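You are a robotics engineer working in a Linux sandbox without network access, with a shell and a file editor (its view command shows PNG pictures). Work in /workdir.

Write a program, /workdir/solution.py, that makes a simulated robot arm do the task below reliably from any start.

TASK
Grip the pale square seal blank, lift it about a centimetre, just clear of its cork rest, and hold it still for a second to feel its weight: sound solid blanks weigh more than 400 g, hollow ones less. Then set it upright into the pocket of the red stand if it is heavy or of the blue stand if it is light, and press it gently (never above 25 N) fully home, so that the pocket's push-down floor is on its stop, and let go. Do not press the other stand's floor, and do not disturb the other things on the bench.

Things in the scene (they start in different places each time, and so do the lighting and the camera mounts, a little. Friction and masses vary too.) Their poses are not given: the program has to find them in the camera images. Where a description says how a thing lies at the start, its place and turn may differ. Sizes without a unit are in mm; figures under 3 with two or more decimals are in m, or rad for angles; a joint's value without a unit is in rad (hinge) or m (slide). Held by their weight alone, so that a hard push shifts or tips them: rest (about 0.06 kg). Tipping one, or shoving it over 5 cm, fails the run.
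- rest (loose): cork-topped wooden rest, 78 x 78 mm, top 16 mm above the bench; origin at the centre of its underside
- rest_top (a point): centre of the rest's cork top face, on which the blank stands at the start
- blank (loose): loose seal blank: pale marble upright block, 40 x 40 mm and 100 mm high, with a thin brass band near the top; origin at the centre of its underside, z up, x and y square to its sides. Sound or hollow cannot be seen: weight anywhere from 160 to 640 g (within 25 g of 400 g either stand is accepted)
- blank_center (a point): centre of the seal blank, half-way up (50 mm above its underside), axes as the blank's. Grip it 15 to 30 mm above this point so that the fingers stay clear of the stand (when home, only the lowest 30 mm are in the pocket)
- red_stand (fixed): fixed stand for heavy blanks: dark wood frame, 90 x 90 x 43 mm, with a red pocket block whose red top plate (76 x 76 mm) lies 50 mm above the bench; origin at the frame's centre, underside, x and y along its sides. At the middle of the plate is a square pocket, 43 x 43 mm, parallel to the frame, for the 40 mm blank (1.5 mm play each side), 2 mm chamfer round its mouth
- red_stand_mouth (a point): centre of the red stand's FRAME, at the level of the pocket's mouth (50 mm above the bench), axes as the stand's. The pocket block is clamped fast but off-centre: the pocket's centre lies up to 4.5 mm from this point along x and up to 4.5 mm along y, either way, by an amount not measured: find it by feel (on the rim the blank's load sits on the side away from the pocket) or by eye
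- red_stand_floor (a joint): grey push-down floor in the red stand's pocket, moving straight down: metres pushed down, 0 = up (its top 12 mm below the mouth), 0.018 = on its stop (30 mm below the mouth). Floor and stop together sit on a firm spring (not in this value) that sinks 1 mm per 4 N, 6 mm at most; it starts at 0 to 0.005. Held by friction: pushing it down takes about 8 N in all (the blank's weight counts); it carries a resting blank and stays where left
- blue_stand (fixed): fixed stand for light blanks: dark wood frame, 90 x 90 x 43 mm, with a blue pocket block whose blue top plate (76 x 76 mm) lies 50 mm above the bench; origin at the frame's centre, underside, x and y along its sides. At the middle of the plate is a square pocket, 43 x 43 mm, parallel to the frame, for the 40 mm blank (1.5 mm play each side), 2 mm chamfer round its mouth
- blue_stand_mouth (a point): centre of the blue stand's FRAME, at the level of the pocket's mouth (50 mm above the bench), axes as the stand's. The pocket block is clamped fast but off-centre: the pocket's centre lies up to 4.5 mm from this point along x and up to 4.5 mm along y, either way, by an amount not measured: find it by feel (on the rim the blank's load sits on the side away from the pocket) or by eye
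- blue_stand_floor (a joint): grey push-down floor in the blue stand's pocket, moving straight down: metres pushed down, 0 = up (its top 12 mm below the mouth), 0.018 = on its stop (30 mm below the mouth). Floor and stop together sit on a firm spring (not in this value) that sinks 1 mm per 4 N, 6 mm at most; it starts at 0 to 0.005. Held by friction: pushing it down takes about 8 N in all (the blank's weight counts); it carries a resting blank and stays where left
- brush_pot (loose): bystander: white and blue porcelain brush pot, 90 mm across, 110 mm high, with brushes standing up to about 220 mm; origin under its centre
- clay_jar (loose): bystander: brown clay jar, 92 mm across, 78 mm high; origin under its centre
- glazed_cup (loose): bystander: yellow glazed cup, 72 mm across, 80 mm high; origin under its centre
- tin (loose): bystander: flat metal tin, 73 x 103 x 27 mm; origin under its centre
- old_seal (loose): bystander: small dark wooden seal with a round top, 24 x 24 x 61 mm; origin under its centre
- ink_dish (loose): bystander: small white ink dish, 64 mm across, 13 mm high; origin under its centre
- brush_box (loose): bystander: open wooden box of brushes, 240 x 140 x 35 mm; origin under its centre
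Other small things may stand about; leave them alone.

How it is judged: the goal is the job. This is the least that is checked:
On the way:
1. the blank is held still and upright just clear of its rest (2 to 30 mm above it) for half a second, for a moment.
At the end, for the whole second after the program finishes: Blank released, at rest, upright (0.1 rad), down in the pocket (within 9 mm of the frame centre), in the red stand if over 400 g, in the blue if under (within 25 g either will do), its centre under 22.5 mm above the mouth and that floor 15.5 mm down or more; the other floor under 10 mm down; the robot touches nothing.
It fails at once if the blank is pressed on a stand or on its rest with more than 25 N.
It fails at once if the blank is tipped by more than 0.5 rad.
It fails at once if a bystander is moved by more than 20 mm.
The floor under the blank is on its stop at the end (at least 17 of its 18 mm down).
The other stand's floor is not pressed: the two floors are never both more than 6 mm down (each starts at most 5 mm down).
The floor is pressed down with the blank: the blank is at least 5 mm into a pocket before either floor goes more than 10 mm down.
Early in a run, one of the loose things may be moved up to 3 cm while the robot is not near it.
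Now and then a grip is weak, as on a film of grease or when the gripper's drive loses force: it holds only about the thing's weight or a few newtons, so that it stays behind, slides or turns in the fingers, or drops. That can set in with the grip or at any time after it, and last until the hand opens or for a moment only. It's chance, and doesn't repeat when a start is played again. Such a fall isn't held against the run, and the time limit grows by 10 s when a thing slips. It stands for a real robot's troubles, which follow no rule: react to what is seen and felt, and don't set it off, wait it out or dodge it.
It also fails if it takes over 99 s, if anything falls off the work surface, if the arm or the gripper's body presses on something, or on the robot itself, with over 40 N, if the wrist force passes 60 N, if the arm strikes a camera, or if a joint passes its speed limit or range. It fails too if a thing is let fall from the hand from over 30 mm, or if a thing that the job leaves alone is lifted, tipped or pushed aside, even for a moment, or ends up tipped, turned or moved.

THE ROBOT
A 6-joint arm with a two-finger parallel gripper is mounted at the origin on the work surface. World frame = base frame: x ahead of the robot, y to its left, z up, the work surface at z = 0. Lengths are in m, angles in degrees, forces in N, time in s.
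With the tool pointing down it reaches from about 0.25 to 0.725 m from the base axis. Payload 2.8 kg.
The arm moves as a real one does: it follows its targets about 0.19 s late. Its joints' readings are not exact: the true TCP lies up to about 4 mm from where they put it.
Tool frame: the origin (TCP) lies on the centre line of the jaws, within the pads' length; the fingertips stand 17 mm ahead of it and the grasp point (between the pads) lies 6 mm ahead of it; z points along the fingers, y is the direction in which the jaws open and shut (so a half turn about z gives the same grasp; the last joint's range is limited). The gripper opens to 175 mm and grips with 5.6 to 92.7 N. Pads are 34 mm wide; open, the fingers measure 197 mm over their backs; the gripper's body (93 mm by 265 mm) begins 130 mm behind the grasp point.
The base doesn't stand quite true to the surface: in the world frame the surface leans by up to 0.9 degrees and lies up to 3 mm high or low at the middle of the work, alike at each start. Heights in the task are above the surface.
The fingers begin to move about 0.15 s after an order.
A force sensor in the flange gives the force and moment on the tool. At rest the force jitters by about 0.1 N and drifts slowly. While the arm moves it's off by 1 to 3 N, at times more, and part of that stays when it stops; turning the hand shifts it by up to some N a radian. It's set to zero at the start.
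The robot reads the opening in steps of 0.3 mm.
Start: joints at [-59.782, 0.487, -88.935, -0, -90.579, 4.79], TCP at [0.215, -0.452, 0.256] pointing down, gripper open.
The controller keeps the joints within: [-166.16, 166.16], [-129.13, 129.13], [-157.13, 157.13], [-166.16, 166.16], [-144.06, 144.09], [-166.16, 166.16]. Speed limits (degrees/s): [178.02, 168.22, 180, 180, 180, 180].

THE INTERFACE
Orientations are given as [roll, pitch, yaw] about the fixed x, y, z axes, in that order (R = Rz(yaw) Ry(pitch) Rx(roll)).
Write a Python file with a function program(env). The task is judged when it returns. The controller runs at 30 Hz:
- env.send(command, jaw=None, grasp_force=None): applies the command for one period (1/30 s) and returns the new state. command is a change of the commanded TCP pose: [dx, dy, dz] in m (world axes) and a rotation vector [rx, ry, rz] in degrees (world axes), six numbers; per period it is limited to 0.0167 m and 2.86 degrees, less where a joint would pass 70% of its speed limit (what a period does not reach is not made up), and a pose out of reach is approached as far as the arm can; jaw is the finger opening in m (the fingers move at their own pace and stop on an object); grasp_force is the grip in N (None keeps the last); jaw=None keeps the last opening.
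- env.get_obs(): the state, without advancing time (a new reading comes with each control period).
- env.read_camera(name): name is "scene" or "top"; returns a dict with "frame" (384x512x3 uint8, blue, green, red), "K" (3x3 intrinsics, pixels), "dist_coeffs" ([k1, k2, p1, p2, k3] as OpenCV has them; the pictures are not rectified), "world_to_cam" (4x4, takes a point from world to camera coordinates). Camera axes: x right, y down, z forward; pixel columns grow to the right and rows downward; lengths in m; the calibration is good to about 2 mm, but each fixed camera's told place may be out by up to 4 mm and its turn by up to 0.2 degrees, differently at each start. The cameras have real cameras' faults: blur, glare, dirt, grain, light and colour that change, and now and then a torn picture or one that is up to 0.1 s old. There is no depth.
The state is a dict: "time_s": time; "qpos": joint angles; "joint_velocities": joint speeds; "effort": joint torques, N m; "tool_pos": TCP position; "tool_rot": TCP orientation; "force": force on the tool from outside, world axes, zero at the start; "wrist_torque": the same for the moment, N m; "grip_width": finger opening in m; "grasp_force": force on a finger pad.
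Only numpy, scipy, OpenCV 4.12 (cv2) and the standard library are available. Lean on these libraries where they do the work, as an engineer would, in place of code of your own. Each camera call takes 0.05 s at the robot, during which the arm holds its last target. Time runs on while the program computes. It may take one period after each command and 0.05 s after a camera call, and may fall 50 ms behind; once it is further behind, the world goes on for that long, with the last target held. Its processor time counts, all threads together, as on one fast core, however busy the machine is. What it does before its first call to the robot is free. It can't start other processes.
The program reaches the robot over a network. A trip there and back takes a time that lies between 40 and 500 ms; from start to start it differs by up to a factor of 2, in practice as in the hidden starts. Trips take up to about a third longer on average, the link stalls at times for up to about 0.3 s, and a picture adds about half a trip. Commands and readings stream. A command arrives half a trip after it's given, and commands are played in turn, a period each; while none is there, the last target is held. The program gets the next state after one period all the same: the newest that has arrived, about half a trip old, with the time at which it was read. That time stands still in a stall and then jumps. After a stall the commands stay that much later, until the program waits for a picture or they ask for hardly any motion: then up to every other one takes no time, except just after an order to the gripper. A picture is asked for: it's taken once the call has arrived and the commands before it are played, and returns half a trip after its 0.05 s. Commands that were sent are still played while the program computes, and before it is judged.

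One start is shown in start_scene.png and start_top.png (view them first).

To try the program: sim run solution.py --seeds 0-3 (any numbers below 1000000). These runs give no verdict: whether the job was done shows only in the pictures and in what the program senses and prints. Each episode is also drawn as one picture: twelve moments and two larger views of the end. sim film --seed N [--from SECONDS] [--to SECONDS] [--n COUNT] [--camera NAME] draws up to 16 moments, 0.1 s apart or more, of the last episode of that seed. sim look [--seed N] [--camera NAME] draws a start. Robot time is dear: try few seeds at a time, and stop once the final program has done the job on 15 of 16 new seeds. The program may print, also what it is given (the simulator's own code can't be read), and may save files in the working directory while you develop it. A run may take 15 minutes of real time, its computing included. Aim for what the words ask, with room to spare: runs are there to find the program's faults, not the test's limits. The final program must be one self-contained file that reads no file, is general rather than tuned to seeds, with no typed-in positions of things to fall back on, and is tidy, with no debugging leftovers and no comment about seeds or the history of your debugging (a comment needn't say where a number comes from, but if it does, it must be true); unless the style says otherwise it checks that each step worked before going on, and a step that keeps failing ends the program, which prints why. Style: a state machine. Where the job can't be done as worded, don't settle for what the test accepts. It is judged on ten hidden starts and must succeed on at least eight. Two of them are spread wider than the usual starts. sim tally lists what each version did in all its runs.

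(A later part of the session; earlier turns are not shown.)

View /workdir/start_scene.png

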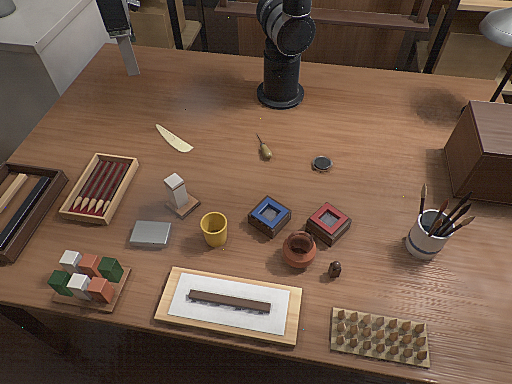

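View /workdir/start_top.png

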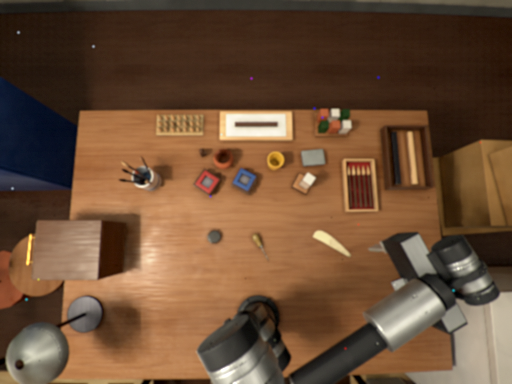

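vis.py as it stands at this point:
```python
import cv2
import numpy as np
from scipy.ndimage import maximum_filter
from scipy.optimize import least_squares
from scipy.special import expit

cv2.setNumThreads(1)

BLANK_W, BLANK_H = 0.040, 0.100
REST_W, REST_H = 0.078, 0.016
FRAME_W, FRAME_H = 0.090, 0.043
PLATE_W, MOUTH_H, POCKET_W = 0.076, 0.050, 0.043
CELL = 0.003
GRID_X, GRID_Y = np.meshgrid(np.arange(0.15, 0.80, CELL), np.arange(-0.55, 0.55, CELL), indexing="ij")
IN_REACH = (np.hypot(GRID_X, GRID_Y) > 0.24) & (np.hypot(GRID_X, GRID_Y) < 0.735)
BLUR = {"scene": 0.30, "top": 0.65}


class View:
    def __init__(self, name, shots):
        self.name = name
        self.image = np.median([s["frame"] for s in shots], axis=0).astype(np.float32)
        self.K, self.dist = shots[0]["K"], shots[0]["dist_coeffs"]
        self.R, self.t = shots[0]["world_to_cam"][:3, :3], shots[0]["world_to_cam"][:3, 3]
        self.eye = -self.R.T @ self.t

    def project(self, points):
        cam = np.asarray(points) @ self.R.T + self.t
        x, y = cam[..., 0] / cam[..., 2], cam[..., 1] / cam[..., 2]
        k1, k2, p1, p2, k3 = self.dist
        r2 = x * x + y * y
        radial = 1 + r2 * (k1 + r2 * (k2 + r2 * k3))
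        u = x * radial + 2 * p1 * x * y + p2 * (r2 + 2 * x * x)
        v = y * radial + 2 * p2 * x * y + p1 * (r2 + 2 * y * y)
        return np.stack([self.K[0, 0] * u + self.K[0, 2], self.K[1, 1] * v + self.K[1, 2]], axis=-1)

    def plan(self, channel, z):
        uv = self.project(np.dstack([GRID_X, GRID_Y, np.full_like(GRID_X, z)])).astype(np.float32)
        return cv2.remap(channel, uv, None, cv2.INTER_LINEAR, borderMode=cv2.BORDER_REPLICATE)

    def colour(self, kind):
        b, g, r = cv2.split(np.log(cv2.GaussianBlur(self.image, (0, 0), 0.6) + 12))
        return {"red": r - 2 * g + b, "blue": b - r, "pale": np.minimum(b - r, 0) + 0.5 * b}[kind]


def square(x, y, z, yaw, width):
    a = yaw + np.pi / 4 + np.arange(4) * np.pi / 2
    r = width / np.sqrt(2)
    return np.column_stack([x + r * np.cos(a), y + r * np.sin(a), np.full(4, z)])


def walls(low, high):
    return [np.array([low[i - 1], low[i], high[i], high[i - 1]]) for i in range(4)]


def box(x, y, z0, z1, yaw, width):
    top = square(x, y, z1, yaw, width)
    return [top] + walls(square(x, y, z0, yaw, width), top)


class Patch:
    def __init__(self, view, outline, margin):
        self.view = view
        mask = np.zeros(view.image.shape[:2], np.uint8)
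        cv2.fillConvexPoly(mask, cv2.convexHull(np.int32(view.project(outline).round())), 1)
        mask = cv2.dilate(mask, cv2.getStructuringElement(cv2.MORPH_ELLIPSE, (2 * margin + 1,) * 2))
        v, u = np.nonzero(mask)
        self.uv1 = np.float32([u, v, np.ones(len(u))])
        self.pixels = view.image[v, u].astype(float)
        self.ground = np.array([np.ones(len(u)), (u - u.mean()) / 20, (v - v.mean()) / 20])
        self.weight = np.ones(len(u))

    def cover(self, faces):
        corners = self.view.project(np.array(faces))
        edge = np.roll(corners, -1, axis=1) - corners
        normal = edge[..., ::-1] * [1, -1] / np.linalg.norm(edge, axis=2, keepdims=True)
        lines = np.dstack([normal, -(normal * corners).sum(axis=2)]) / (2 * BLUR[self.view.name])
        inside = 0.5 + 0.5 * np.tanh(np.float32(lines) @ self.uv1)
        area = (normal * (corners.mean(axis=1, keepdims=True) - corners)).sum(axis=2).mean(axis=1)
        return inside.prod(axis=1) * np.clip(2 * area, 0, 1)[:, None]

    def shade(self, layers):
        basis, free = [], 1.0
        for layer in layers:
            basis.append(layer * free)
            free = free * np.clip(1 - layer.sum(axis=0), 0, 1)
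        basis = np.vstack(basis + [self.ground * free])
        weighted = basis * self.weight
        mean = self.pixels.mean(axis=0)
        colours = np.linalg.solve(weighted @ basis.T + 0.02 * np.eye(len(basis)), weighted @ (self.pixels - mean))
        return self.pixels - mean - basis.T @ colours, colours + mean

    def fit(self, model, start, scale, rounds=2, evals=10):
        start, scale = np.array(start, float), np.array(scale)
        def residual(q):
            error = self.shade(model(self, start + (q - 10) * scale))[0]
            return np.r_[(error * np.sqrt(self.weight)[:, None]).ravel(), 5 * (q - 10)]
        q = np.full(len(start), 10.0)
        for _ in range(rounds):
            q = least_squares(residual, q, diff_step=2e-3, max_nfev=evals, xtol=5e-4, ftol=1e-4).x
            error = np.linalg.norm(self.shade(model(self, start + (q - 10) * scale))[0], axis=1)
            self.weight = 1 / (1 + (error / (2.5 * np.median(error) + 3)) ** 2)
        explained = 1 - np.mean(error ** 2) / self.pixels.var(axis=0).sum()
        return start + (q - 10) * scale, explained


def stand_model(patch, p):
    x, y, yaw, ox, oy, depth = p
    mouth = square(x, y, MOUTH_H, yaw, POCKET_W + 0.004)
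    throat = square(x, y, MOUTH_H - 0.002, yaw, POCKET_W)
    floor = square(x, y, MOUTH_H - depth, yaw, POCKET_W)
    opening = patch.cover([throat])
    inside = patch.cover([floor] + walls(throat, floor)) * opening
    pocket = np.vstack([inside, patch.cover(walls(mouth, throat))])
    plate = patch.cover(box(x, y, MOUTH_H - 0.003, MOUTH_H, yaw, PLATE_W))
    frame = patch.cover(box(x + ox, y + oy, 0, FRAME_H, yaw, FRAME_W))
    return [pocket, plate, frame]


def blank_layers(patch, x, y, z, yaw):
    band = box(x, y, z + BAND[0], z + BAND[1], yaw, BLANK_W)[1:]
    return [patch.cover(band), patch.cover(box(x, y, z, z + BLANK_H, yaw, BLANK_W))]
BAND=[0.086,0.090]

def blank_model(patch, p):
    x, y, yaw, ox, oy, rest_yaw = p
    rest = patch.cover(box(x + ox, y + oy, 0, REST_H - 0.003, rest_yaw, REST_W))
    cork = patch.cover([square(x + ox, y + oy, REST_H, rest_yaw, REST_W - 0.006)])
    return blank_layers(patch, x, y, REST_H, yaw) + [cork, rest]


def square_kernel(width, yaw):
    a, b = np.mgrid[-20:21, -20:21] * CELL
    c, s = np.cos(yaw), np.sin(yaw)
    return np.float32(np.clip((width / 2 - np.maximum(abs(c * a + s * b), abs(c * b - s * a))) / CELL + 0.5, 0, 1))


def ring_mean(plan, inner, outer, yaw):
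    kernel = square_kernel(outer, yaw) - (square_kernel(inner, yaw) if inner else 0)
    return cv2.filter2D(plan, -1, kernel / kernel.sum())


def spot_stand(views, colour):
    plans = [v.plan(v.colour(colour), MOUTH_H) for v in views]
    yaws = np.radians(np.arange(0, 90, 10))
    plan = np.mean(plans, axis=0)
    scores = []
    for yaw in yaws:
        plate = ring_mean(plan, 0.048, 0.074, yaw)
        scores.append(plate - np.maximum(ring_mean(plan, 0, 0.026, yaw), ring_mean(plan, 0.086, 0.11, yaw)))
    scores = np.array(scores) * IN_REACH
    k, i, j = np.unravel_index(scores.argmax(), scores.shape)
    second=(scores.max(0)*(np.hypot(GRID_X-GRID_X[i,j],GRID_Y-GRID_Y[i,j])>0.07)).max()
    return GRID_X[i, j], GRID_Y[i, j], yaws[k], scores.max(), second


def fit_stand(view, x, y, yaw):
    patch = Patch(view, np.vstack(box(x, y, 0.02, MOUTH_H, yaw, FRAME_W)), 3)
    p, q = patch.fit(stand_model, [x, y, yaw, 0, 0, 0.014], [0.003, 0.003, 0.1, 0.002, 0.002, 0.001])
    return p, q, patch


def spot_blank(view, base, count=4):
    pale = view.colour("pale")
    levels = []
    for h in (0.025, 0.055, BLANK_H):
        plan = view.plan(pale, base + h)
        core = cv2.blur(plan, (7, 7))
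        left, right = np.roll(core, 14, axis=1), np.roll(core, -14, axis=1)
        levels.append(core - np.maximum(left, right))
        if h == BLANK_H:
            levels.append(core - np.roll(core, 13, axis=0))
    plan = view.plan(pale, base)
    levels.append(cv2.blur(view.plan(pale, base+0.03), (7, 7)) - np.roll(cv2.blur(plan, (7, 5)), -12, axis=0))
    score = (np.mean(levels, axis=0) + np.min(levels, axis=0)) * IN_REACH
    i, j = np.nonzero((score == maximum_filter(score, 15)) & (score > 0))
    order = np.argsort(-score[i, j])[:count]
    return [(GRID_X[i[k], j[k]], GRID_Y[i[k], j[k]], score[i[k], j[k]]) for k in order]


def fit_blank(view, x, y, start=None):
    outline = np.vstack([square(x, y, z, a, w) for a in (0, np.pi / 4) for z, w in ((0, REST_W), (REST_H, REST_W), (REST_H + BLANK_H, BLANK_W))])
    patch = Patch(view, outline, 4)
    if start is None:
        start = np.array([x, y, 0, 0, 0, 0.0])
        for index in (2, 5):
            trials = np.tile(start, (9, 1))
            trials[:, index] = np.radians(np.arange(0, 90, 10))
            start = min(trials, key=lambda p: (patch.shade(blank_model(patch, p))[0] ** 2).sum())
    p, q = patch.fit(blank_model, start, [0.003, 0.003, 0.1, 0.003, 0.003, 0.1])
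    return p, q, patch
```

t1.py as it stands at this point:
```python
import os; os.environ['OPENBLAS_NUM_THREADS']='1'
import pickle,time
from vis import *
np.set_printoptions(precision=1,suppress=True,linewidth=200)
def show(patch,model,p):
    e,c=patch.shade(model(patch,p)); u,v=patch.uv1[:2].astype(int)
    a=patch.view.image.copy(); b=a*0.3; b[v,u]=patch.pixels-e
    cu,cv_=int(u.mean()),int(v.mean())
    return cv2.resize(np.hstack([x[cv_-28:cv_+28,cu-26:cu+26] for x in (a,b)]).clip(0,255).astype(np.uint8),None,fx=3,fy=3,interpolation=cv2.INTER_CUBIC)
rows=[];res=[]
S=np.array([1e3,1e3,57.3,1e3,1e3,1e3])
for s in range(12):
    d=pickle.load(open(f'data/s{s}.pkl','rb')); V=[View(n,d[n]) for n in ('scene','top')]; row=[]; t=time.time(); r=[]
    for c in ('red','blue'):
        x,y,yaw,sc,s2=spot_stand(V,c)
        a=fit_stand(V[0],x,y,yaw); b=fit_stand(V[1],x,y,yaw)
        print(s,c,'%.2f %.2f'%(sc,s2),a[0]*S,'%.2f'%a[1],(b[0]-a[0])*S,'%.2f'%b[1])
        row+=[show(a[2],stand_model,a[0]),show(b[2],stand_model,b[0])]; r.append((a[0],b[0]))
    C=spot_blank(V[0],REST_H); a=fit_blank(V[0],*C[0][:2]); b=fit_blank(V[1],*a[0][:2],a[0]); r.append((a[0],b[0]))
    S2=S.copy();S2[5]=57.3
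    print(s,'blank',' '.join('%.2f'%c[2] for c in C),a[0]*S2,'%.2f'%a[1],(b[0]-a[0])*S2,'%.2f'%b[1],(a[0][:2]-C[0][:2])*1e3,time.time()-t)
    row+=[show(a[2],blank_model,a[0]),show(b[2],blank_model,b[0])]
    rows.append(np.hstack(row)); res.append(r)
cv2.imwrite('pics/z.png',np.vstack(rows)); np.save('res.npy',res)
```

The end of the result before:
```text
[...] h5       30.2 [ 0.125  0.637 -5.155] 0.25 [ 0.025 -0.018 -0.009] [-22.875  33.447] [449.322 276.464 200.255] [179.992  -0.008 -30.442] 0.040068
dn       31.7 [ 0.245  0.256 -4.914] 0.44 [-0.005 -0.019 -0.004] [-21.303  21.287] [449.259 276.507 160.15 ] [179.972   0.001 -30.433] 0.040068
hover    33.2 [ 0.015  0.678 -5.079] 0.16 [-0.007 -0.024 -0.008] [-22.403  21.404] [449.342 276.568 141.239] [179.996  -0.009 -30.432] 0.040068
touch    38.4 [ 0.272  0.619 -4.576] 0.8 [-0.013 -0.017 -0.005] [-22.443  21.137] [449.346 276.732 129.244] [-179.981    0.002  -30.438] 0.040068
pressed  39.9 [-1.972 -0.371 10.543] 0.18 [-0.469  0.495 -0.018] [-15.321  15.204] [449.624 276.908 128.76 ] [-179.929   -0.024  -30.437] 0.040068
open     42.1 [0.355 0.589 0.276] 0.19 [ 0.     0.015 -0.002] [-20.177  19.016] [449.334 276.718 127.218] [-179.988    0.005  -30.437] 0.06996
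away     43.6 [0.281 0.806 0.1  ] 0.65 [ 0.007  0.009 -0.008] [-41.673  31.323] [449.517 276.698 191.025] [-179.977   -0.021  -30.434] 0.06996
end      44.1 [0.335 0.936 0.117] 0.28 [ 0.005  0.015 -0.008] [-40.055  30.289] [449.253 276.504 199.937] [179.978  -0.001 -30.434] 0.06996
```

```bash
cd /workdir; cat > t2.py <<'E'
import pickle
from vis import *
L,shots,I=pickle.load(open('data/r117148.pkl','rb'))
ims=[]
for tag,o,S in shots:
    v=View('scene',S['scene']); p=o['tool_pos']; u,w=v.project(p-[0,0,.04]).astype(int)
    im=cv2.resize(v.image[w-40:w+40,u-40:u+40].astype(np.uint8),None,fx=8,fy=8,interpolation=cv2.INTER_CUBIC)
    im2=im.copy()
    for f in box(p[0],p[1],p[2]-.081,p[2]+.019,np.radians(o['tool_rot'][2]),.04):
        cv2.polylines(im2,[np.int32((v.project(f)-[u-40,w-40]+.5)*8)],True,(0,255,0))
    ims.append(np.vstack([im,im2]))
cv2.imwrite('pics/z.png',np.hstack(ims)); print(I)
E
python3 t2.py; sim film --seed 2 --from 40.5 --to 42.5 --n 12
```

View /workdir/pics/z.png

```text
{'a': array([ 4.77084765e-01, -8.60183748e-02,  1.53944219e+00, -1.45376669e-03,
        4.10980138e-03,  1.07832374e+00]), 'ra': array([ 4.50997998e-01,  2.78806605e-01,  1.03962022e+00,  1.70881600e-03,
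       -8.35958273e-04,  1.58785897e-02]), 'rb': array([ 0.44766781,  0.27450775,  1.05537738, -0.00329157, -0.01348888,
        0.01270904])}
picture: /workdir/pics/part_0_2.png
```

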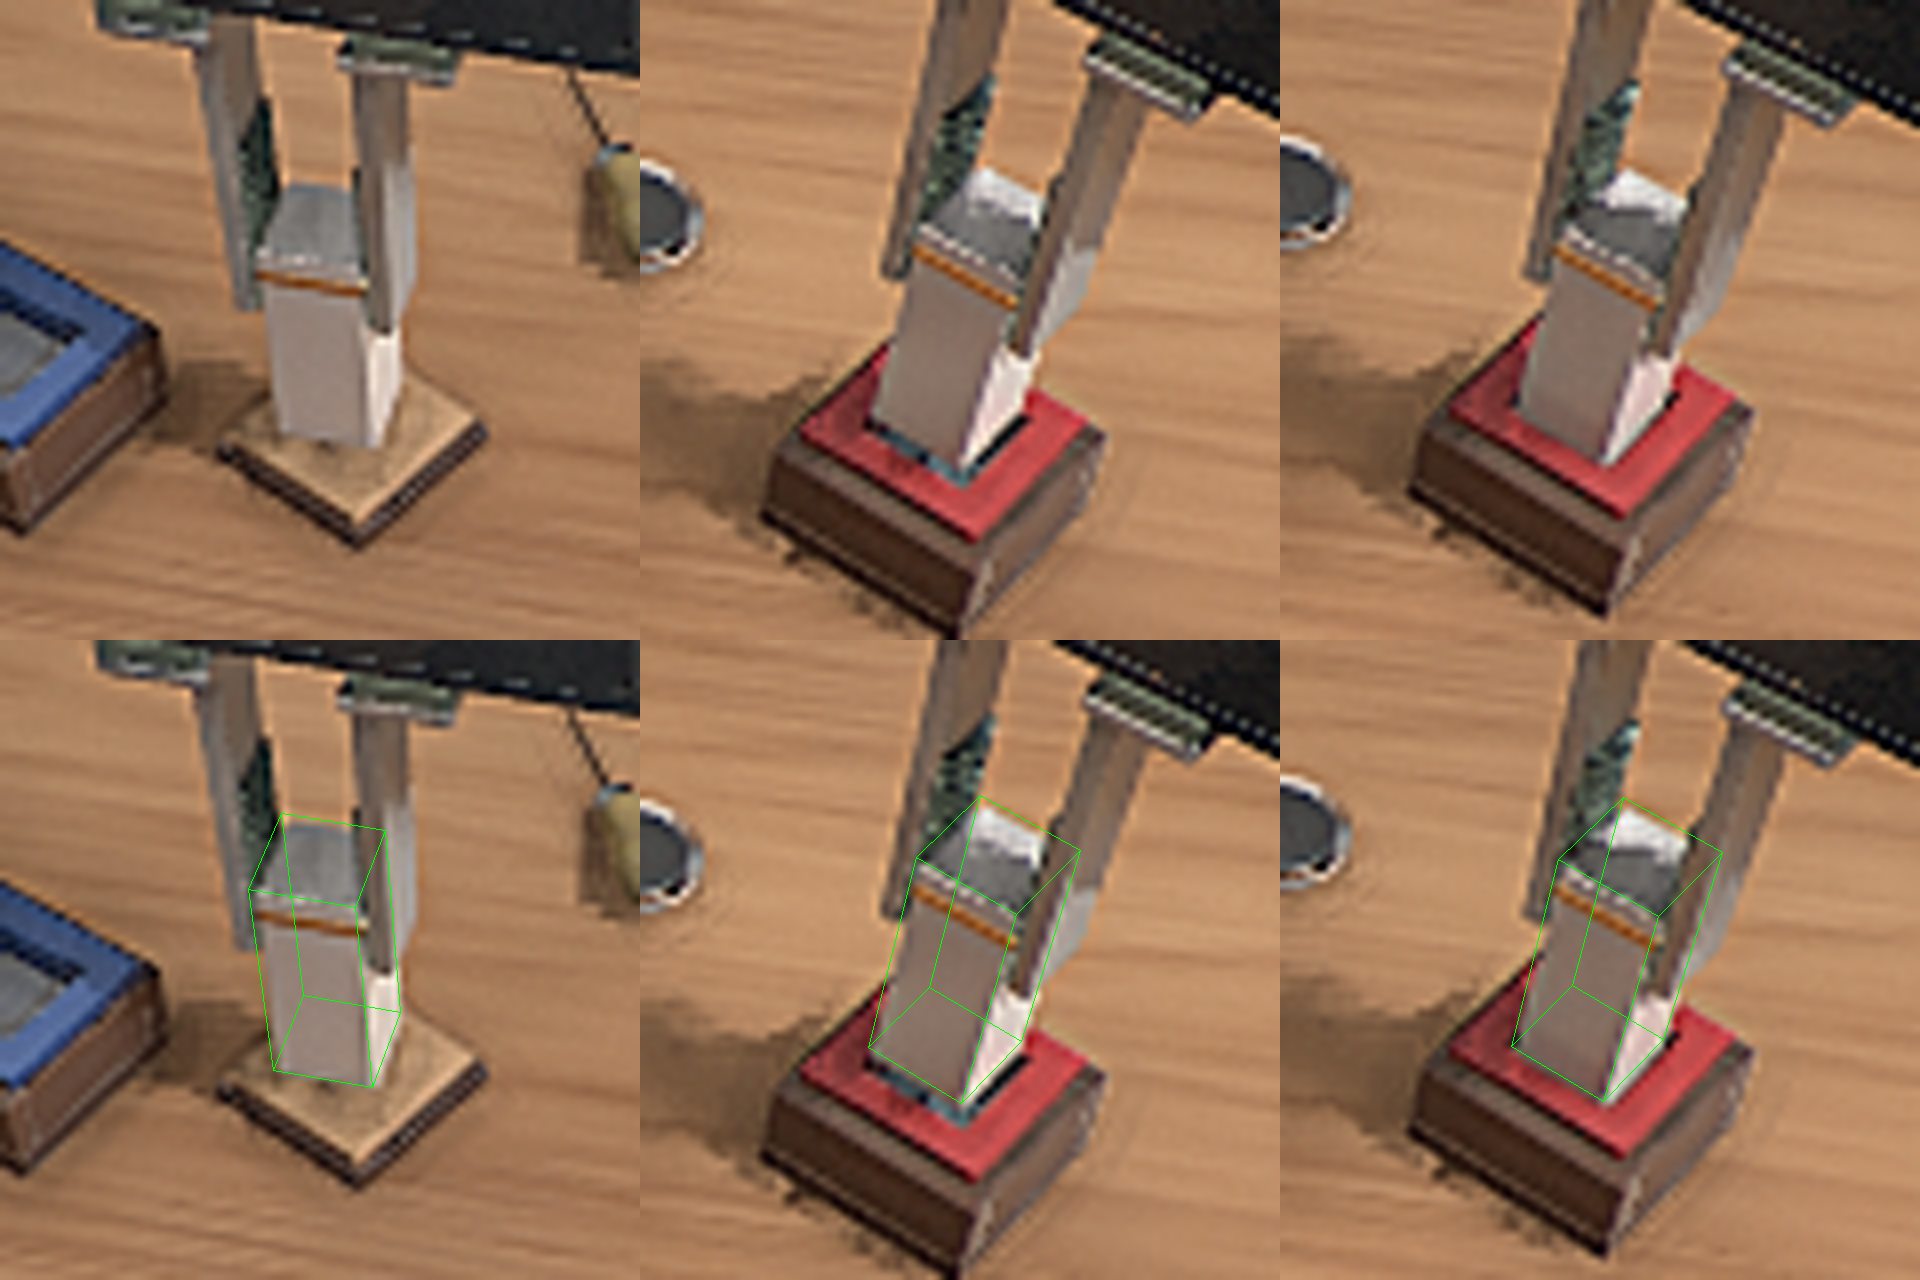

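```bash
cd /workdir; python3 - <<'E'
s=open('vis.py').read()
s=s.replace('''"pale": np.minimum(b - r, 0) + 0.5 * b}''','''"pale": np.minimum(b, r) - 0.5 * abs(b - r)}''')
a=s.index('def spot_blank'); b=s.index('def fit_blank')
s=s[:a]+'''def spot_blank(views, base, count=3):
    scores = []
    for view in views:
        core = cv2.blur(view.plan(view.colour("pale"), base + BLANK_H), (7, 7))
        around = [np.roll(core, shift, axis=(0, 1)) for shift in ((0, 14), (0, -14), (14, 0), (10, 10), (10, -10))]
        scores.append(np.maximum(core - 0.5 * (np.max(around, axis=0) + np.mean(around, axis=0)), 0))
    score = scores[0] * np.sqrt(maximum_filter(scores[1], 7)) * IN_REACH
    i, j = np.nonzero((score == maximum_filter(score, 15)) & (score > 0))
    order = np.argsort(-score[i, j])[:count]
    return [(GRID_X[i[k], j[k]], GRID_Y[i[k], j[k]], score[i[k], j[k]]) for k in order]


'''+s[b:]
open('vis.py','w').write(s)
E
cat > t3.py <<'E'
import os; os.environ['OPENBLAS_NUM_THREADS']='1'
import pickle,time
from vis import *
np.set_printoptions(precision=1,suppress=True,linewidth=200)
def m(patch,p):
    x,y,yaw,ox,oy,ry,b0,b1,h,w,cw,rw,rh=p
    return [patch.cover(box(x,y,REST_H+b0,REST_H+b1,yaw,w)[1:]),patch.cover(box(x,y,REST_H,REST_H+h,yaw,w)),patch.cover([square(x+ox,y+oy,REST_H,ry,cw)]),patch.cover(box(x+ox,y+oy,0,rh,ry,rw))]
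A=[]
for s in range(12):
    d=pickle.load(open(f'data/s{s}.pkl','rb')); V=[View(n,d[n]) for n in ('scene','top')]
    C=spot_blank(V,REST_H); a=fit_blank(V[0],*C[0][:2])
    p,q=a[2].fit(m,np.r_[a[0],.086,.09,.1,.04,.072,.078,.013],[.003,.003,.1,.003,.003,.1]+[.002]*7,rounds=3)
    A.append(p[6:])
    print(s,' '.join('%.3f'%c[2] for c in C),a[0][:2]*1e3,(a[0][:2]-C[0][:2])*1e3,'%.2f %.2f'%(a[1],q),(p[:2]-a[0][:2])*1e3,np.degrees([a[0][2],p[2]]),p[3:5]*1e3,p[6:]*1e3)
print(np.median(A,0)*1e3)
E
python3 t3.py
```

```text
0 1.081 0.265 0.216 [ 485.  -269.6] [  2.  -10.6] 0.73 0.76 [-1.8 -1. ] [76.8 76.6] [8.8 5.6] [85.  85.5 98.1 39.5 68.6 62.7  6.4]
1 0.996 0.388 0.124 [455.7 112.3] [2.7 8.3] 0.73 0.75 [-2.7 -0. ] [100.2 100.2] [ 2.8 -5.5] [84.9 85.7 97.2 40.1 65.6 74.2  8.1]
2 1.234 0.273 0.238 [477.1 -86.1] [  3.1 -10.1] 0.84 0.85 [-2.6 -0.5] [-1.9 -2.1] [1.8 4.6] [84.9 85.2 96.9 39.2 71.9 75.8 15.6]
3 1.035 0.358 0.292 [542.8 250. ] [5.8 5. ] 0.84 0.86 [-2.1  0.2] [-5.7 -5.7] [ 3.7 -4.9] [85.8 86.2 96.6 40.9 70.4 73.6 26.9]
4 0.525 0.363 0.203 [671.3 -10.9] [2.3 8.1] 0.83 0.85 [-6.8 -2.2] [-2.  -2.2] [ 1.3 -2.2] [75.6 79.6 89.6 40.  69.1 76.4  5.4]
5 0.932 0.303 0.176 [ 527.7 -204.7] [ 2.7 -8.7] 0.83 0.83 [-1.6 -0.9] [68.6 68.6] [-6.2 -2.4] [85.6 86.1 98.2 39.7 72.  78.1 14. ]
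6 0.983 0.211 0.189 [ 549.4 -167.9] [3.4 4.1] 0.84 0.87 [6.7 3.3] [64.3 64.4] [-11.7  -8. ] [ 95.8  96.8 107.8  38.9  70.1  76.9   4.5]
7 1.217 0.518 0.161 [ 443.4 -262.4] [ 5.4 -6.4] 0.91 0.92 [-1.4 -1.2] [99.2 99.5] [3.9 1. ] [85.9 87.1 96.9 40.  73.8 75.6 14.9]
8 0.849 0.367 0.296 [497.1 -59.5] [ 5.1 -4.5] 0.73 0.78 [-7.3 -2.3] [95.2 94.9] [12.2  5.3] [80.3 80.8 92.1 40.6 61.4 77.2 20.5]
9 0.941 0.290 0.227 [ 545.  -217.8] [ 8.  -3.8] 0.83 0.83 [-0.  -0.1] [29.9 30. ] [-4.9 -6.9] [87.6 88.8 99.7 40.1 72.3 77.1 14.8]
10 1.203 0.128 0.124 [ 418.6 -133.6] [ 7.6 -0.6] 0.83 0.83 [1.2 0.4] [44.5 44.5] [-6.2 -3.6] [ 89.   89.8 101.2  39.6  72.2  76.8  13.2]
11 0.502 0.113 0.107 [466.5 -93.8] [4.5 6.2] 0.81 0.85 [-7.2 -2.3] [68.9 67. ] [24.3  7.8] [77.6 82.2 91.3 39.9 67.9 74.6 12.3]
[85.3 85.9 97.1 40.  70.3 76.1 13.6]
```

```bash
cd /workdir; cat > t4.py <<'E'
import pickle,time
from vis import *
def tall(views):
    occ=np.ones(GRID_X.shape,np.float32)
    for v in views:
        img=np.uint8(v.image); bench=np.log(cv2.medianBlur(img,71)+12.0).astype(np.float32)
        d=np.log(cv2.GaussianBlur(v.image,(0,0),.7)+12)-bench
        odd=np.float32(np.maximum(abs(d.mean(2))/0.45,np.ptp(d,axis=2)/0.22)>1)
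        odd=cv2.morphologyEx(odd,cv2.MORPH_CLOSE,np.ones((3,3)))
        for z in (0.01,0.04,0.07,0.10):
            occ*=v.plan(odd,z)
    return cv2.morphologyEx(np.uint8(occ>.5),cv2.MORPH_OPEN,np.ones((5,5)))
ims=[]
for s in range(12):
    d=pickle.load(open(f'data/s{s}.pkl','rb')); V=[View(n,d[n]) for n in ('scene','top')]
    t=time.time(); o=tall(V); print(time.time()-t)
    im=V[1].plan(V[1].image,.1).astype(np.uint8); im[o>0]=(0,255,0)
    ims.append(cv2.resize(im[::-1,::-1],None,fx=1.6,fy=1.6))
cv2.imwrite('pics/z.png',np.vstack([np.hstack(ims[i:i+3]) for i in range(0,12,3)]))
E
python3 t4.py | tail -1
```

View /workdir/pics/z.png

```text
0.12385845184326172
```

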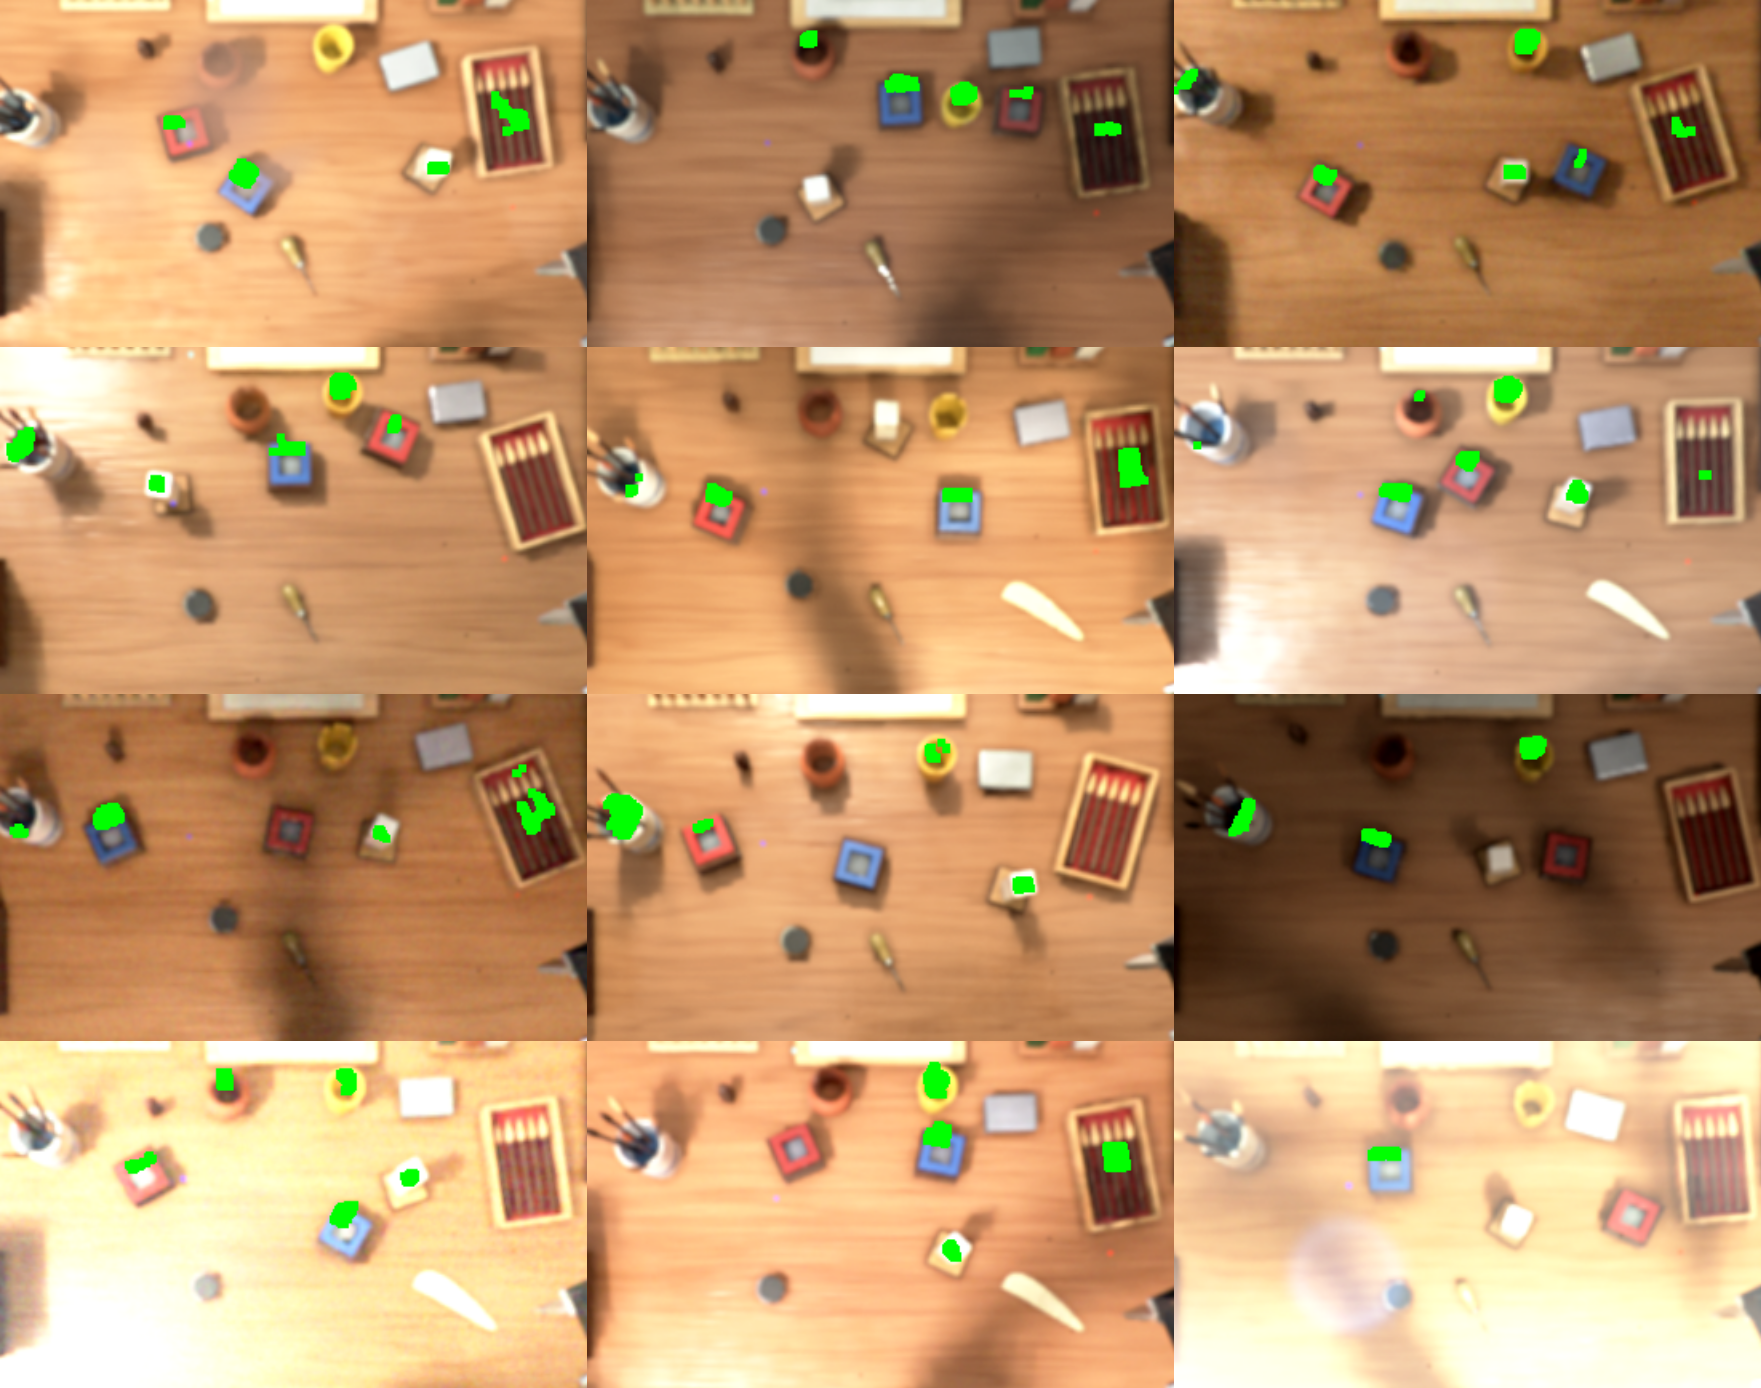

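```bash
cd /workdir; cat > t4.py <<'E'
import pickle,time
import vis
from vis import *
vis.GRID_X, vis.GRID_Y = GRID_X,GRID_Y=np.meshgrid(np.arange(0.15, 0.85, CELL), np.arange(-0.65, 0.65, CELL), indexing="ij")
R=np.load('res.npy')
def pot(views,known):
    score=[]
    for v in views:
        cool=v.colour('blue')
        for z in (0.02,0.06,0.10):
            plan=v.plan(cool,z); plan=plan-np.median(plan)
            score.append(cv2.blur(plan,(21,21))/ 1)
    score=np.min(score,0)
    for k in known: score[np.hypot(GRID_X-k[0],GRID_Y-k[1])<.1]=0
    i=np.unravel_index(score.argmax(),score.shape)
    s2=(score*(np.hypot(GRID_X-GRID_X[i],GRID_Y-GRID_Y[i])>.1)); j=np.unravel_index(s2.argmax(),s2.shape)
    return GRID_X[i],GRID_Y[i],score[i],GRID_X[j],GRID_Y[j],s2[j]
for s in range(12):
    d=pickle.load(open(f'data/s{s}.pkl','rb')); V=[View(n,d[n]) for n in ('scene','top')]
    print(s,np.round(pot(V,R[s,:2,0]),3))
E
python3 t4.py
```

```text
0 [0.849 0.109 0.356 0.849 0.007 0.337]
1 [ 0.585  0.511  0.269  0.753 -0.242  0.243]
2 [ 0.606  0.514  0.378  0.729 -0.263  0.32 ]
3 [0.612 0.49  0.3   0.537 0.256 0.272]
4 [0.54  0.502 0.282 0.846 0.109 0.234]
5 [ 0.639  0.52   0.297  0.849 -0.086  0.239]
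6 [ 0.561  0.535  0.304  0.738 -0.26   0.248]
7 [0.582 0.478 0.356 0.849 0.109 0.294]
8 [ 0.723 -0.269  0.324  0.564  0.43   0.255]
9 [0.846 0.097 0.28  0.6   0.493 0.278]
10 [0.582 0.466 0.335 0.846 0.1   0.262]
11 [0.627 0.469 0.261 0.849 0.109 0.24 ]
```

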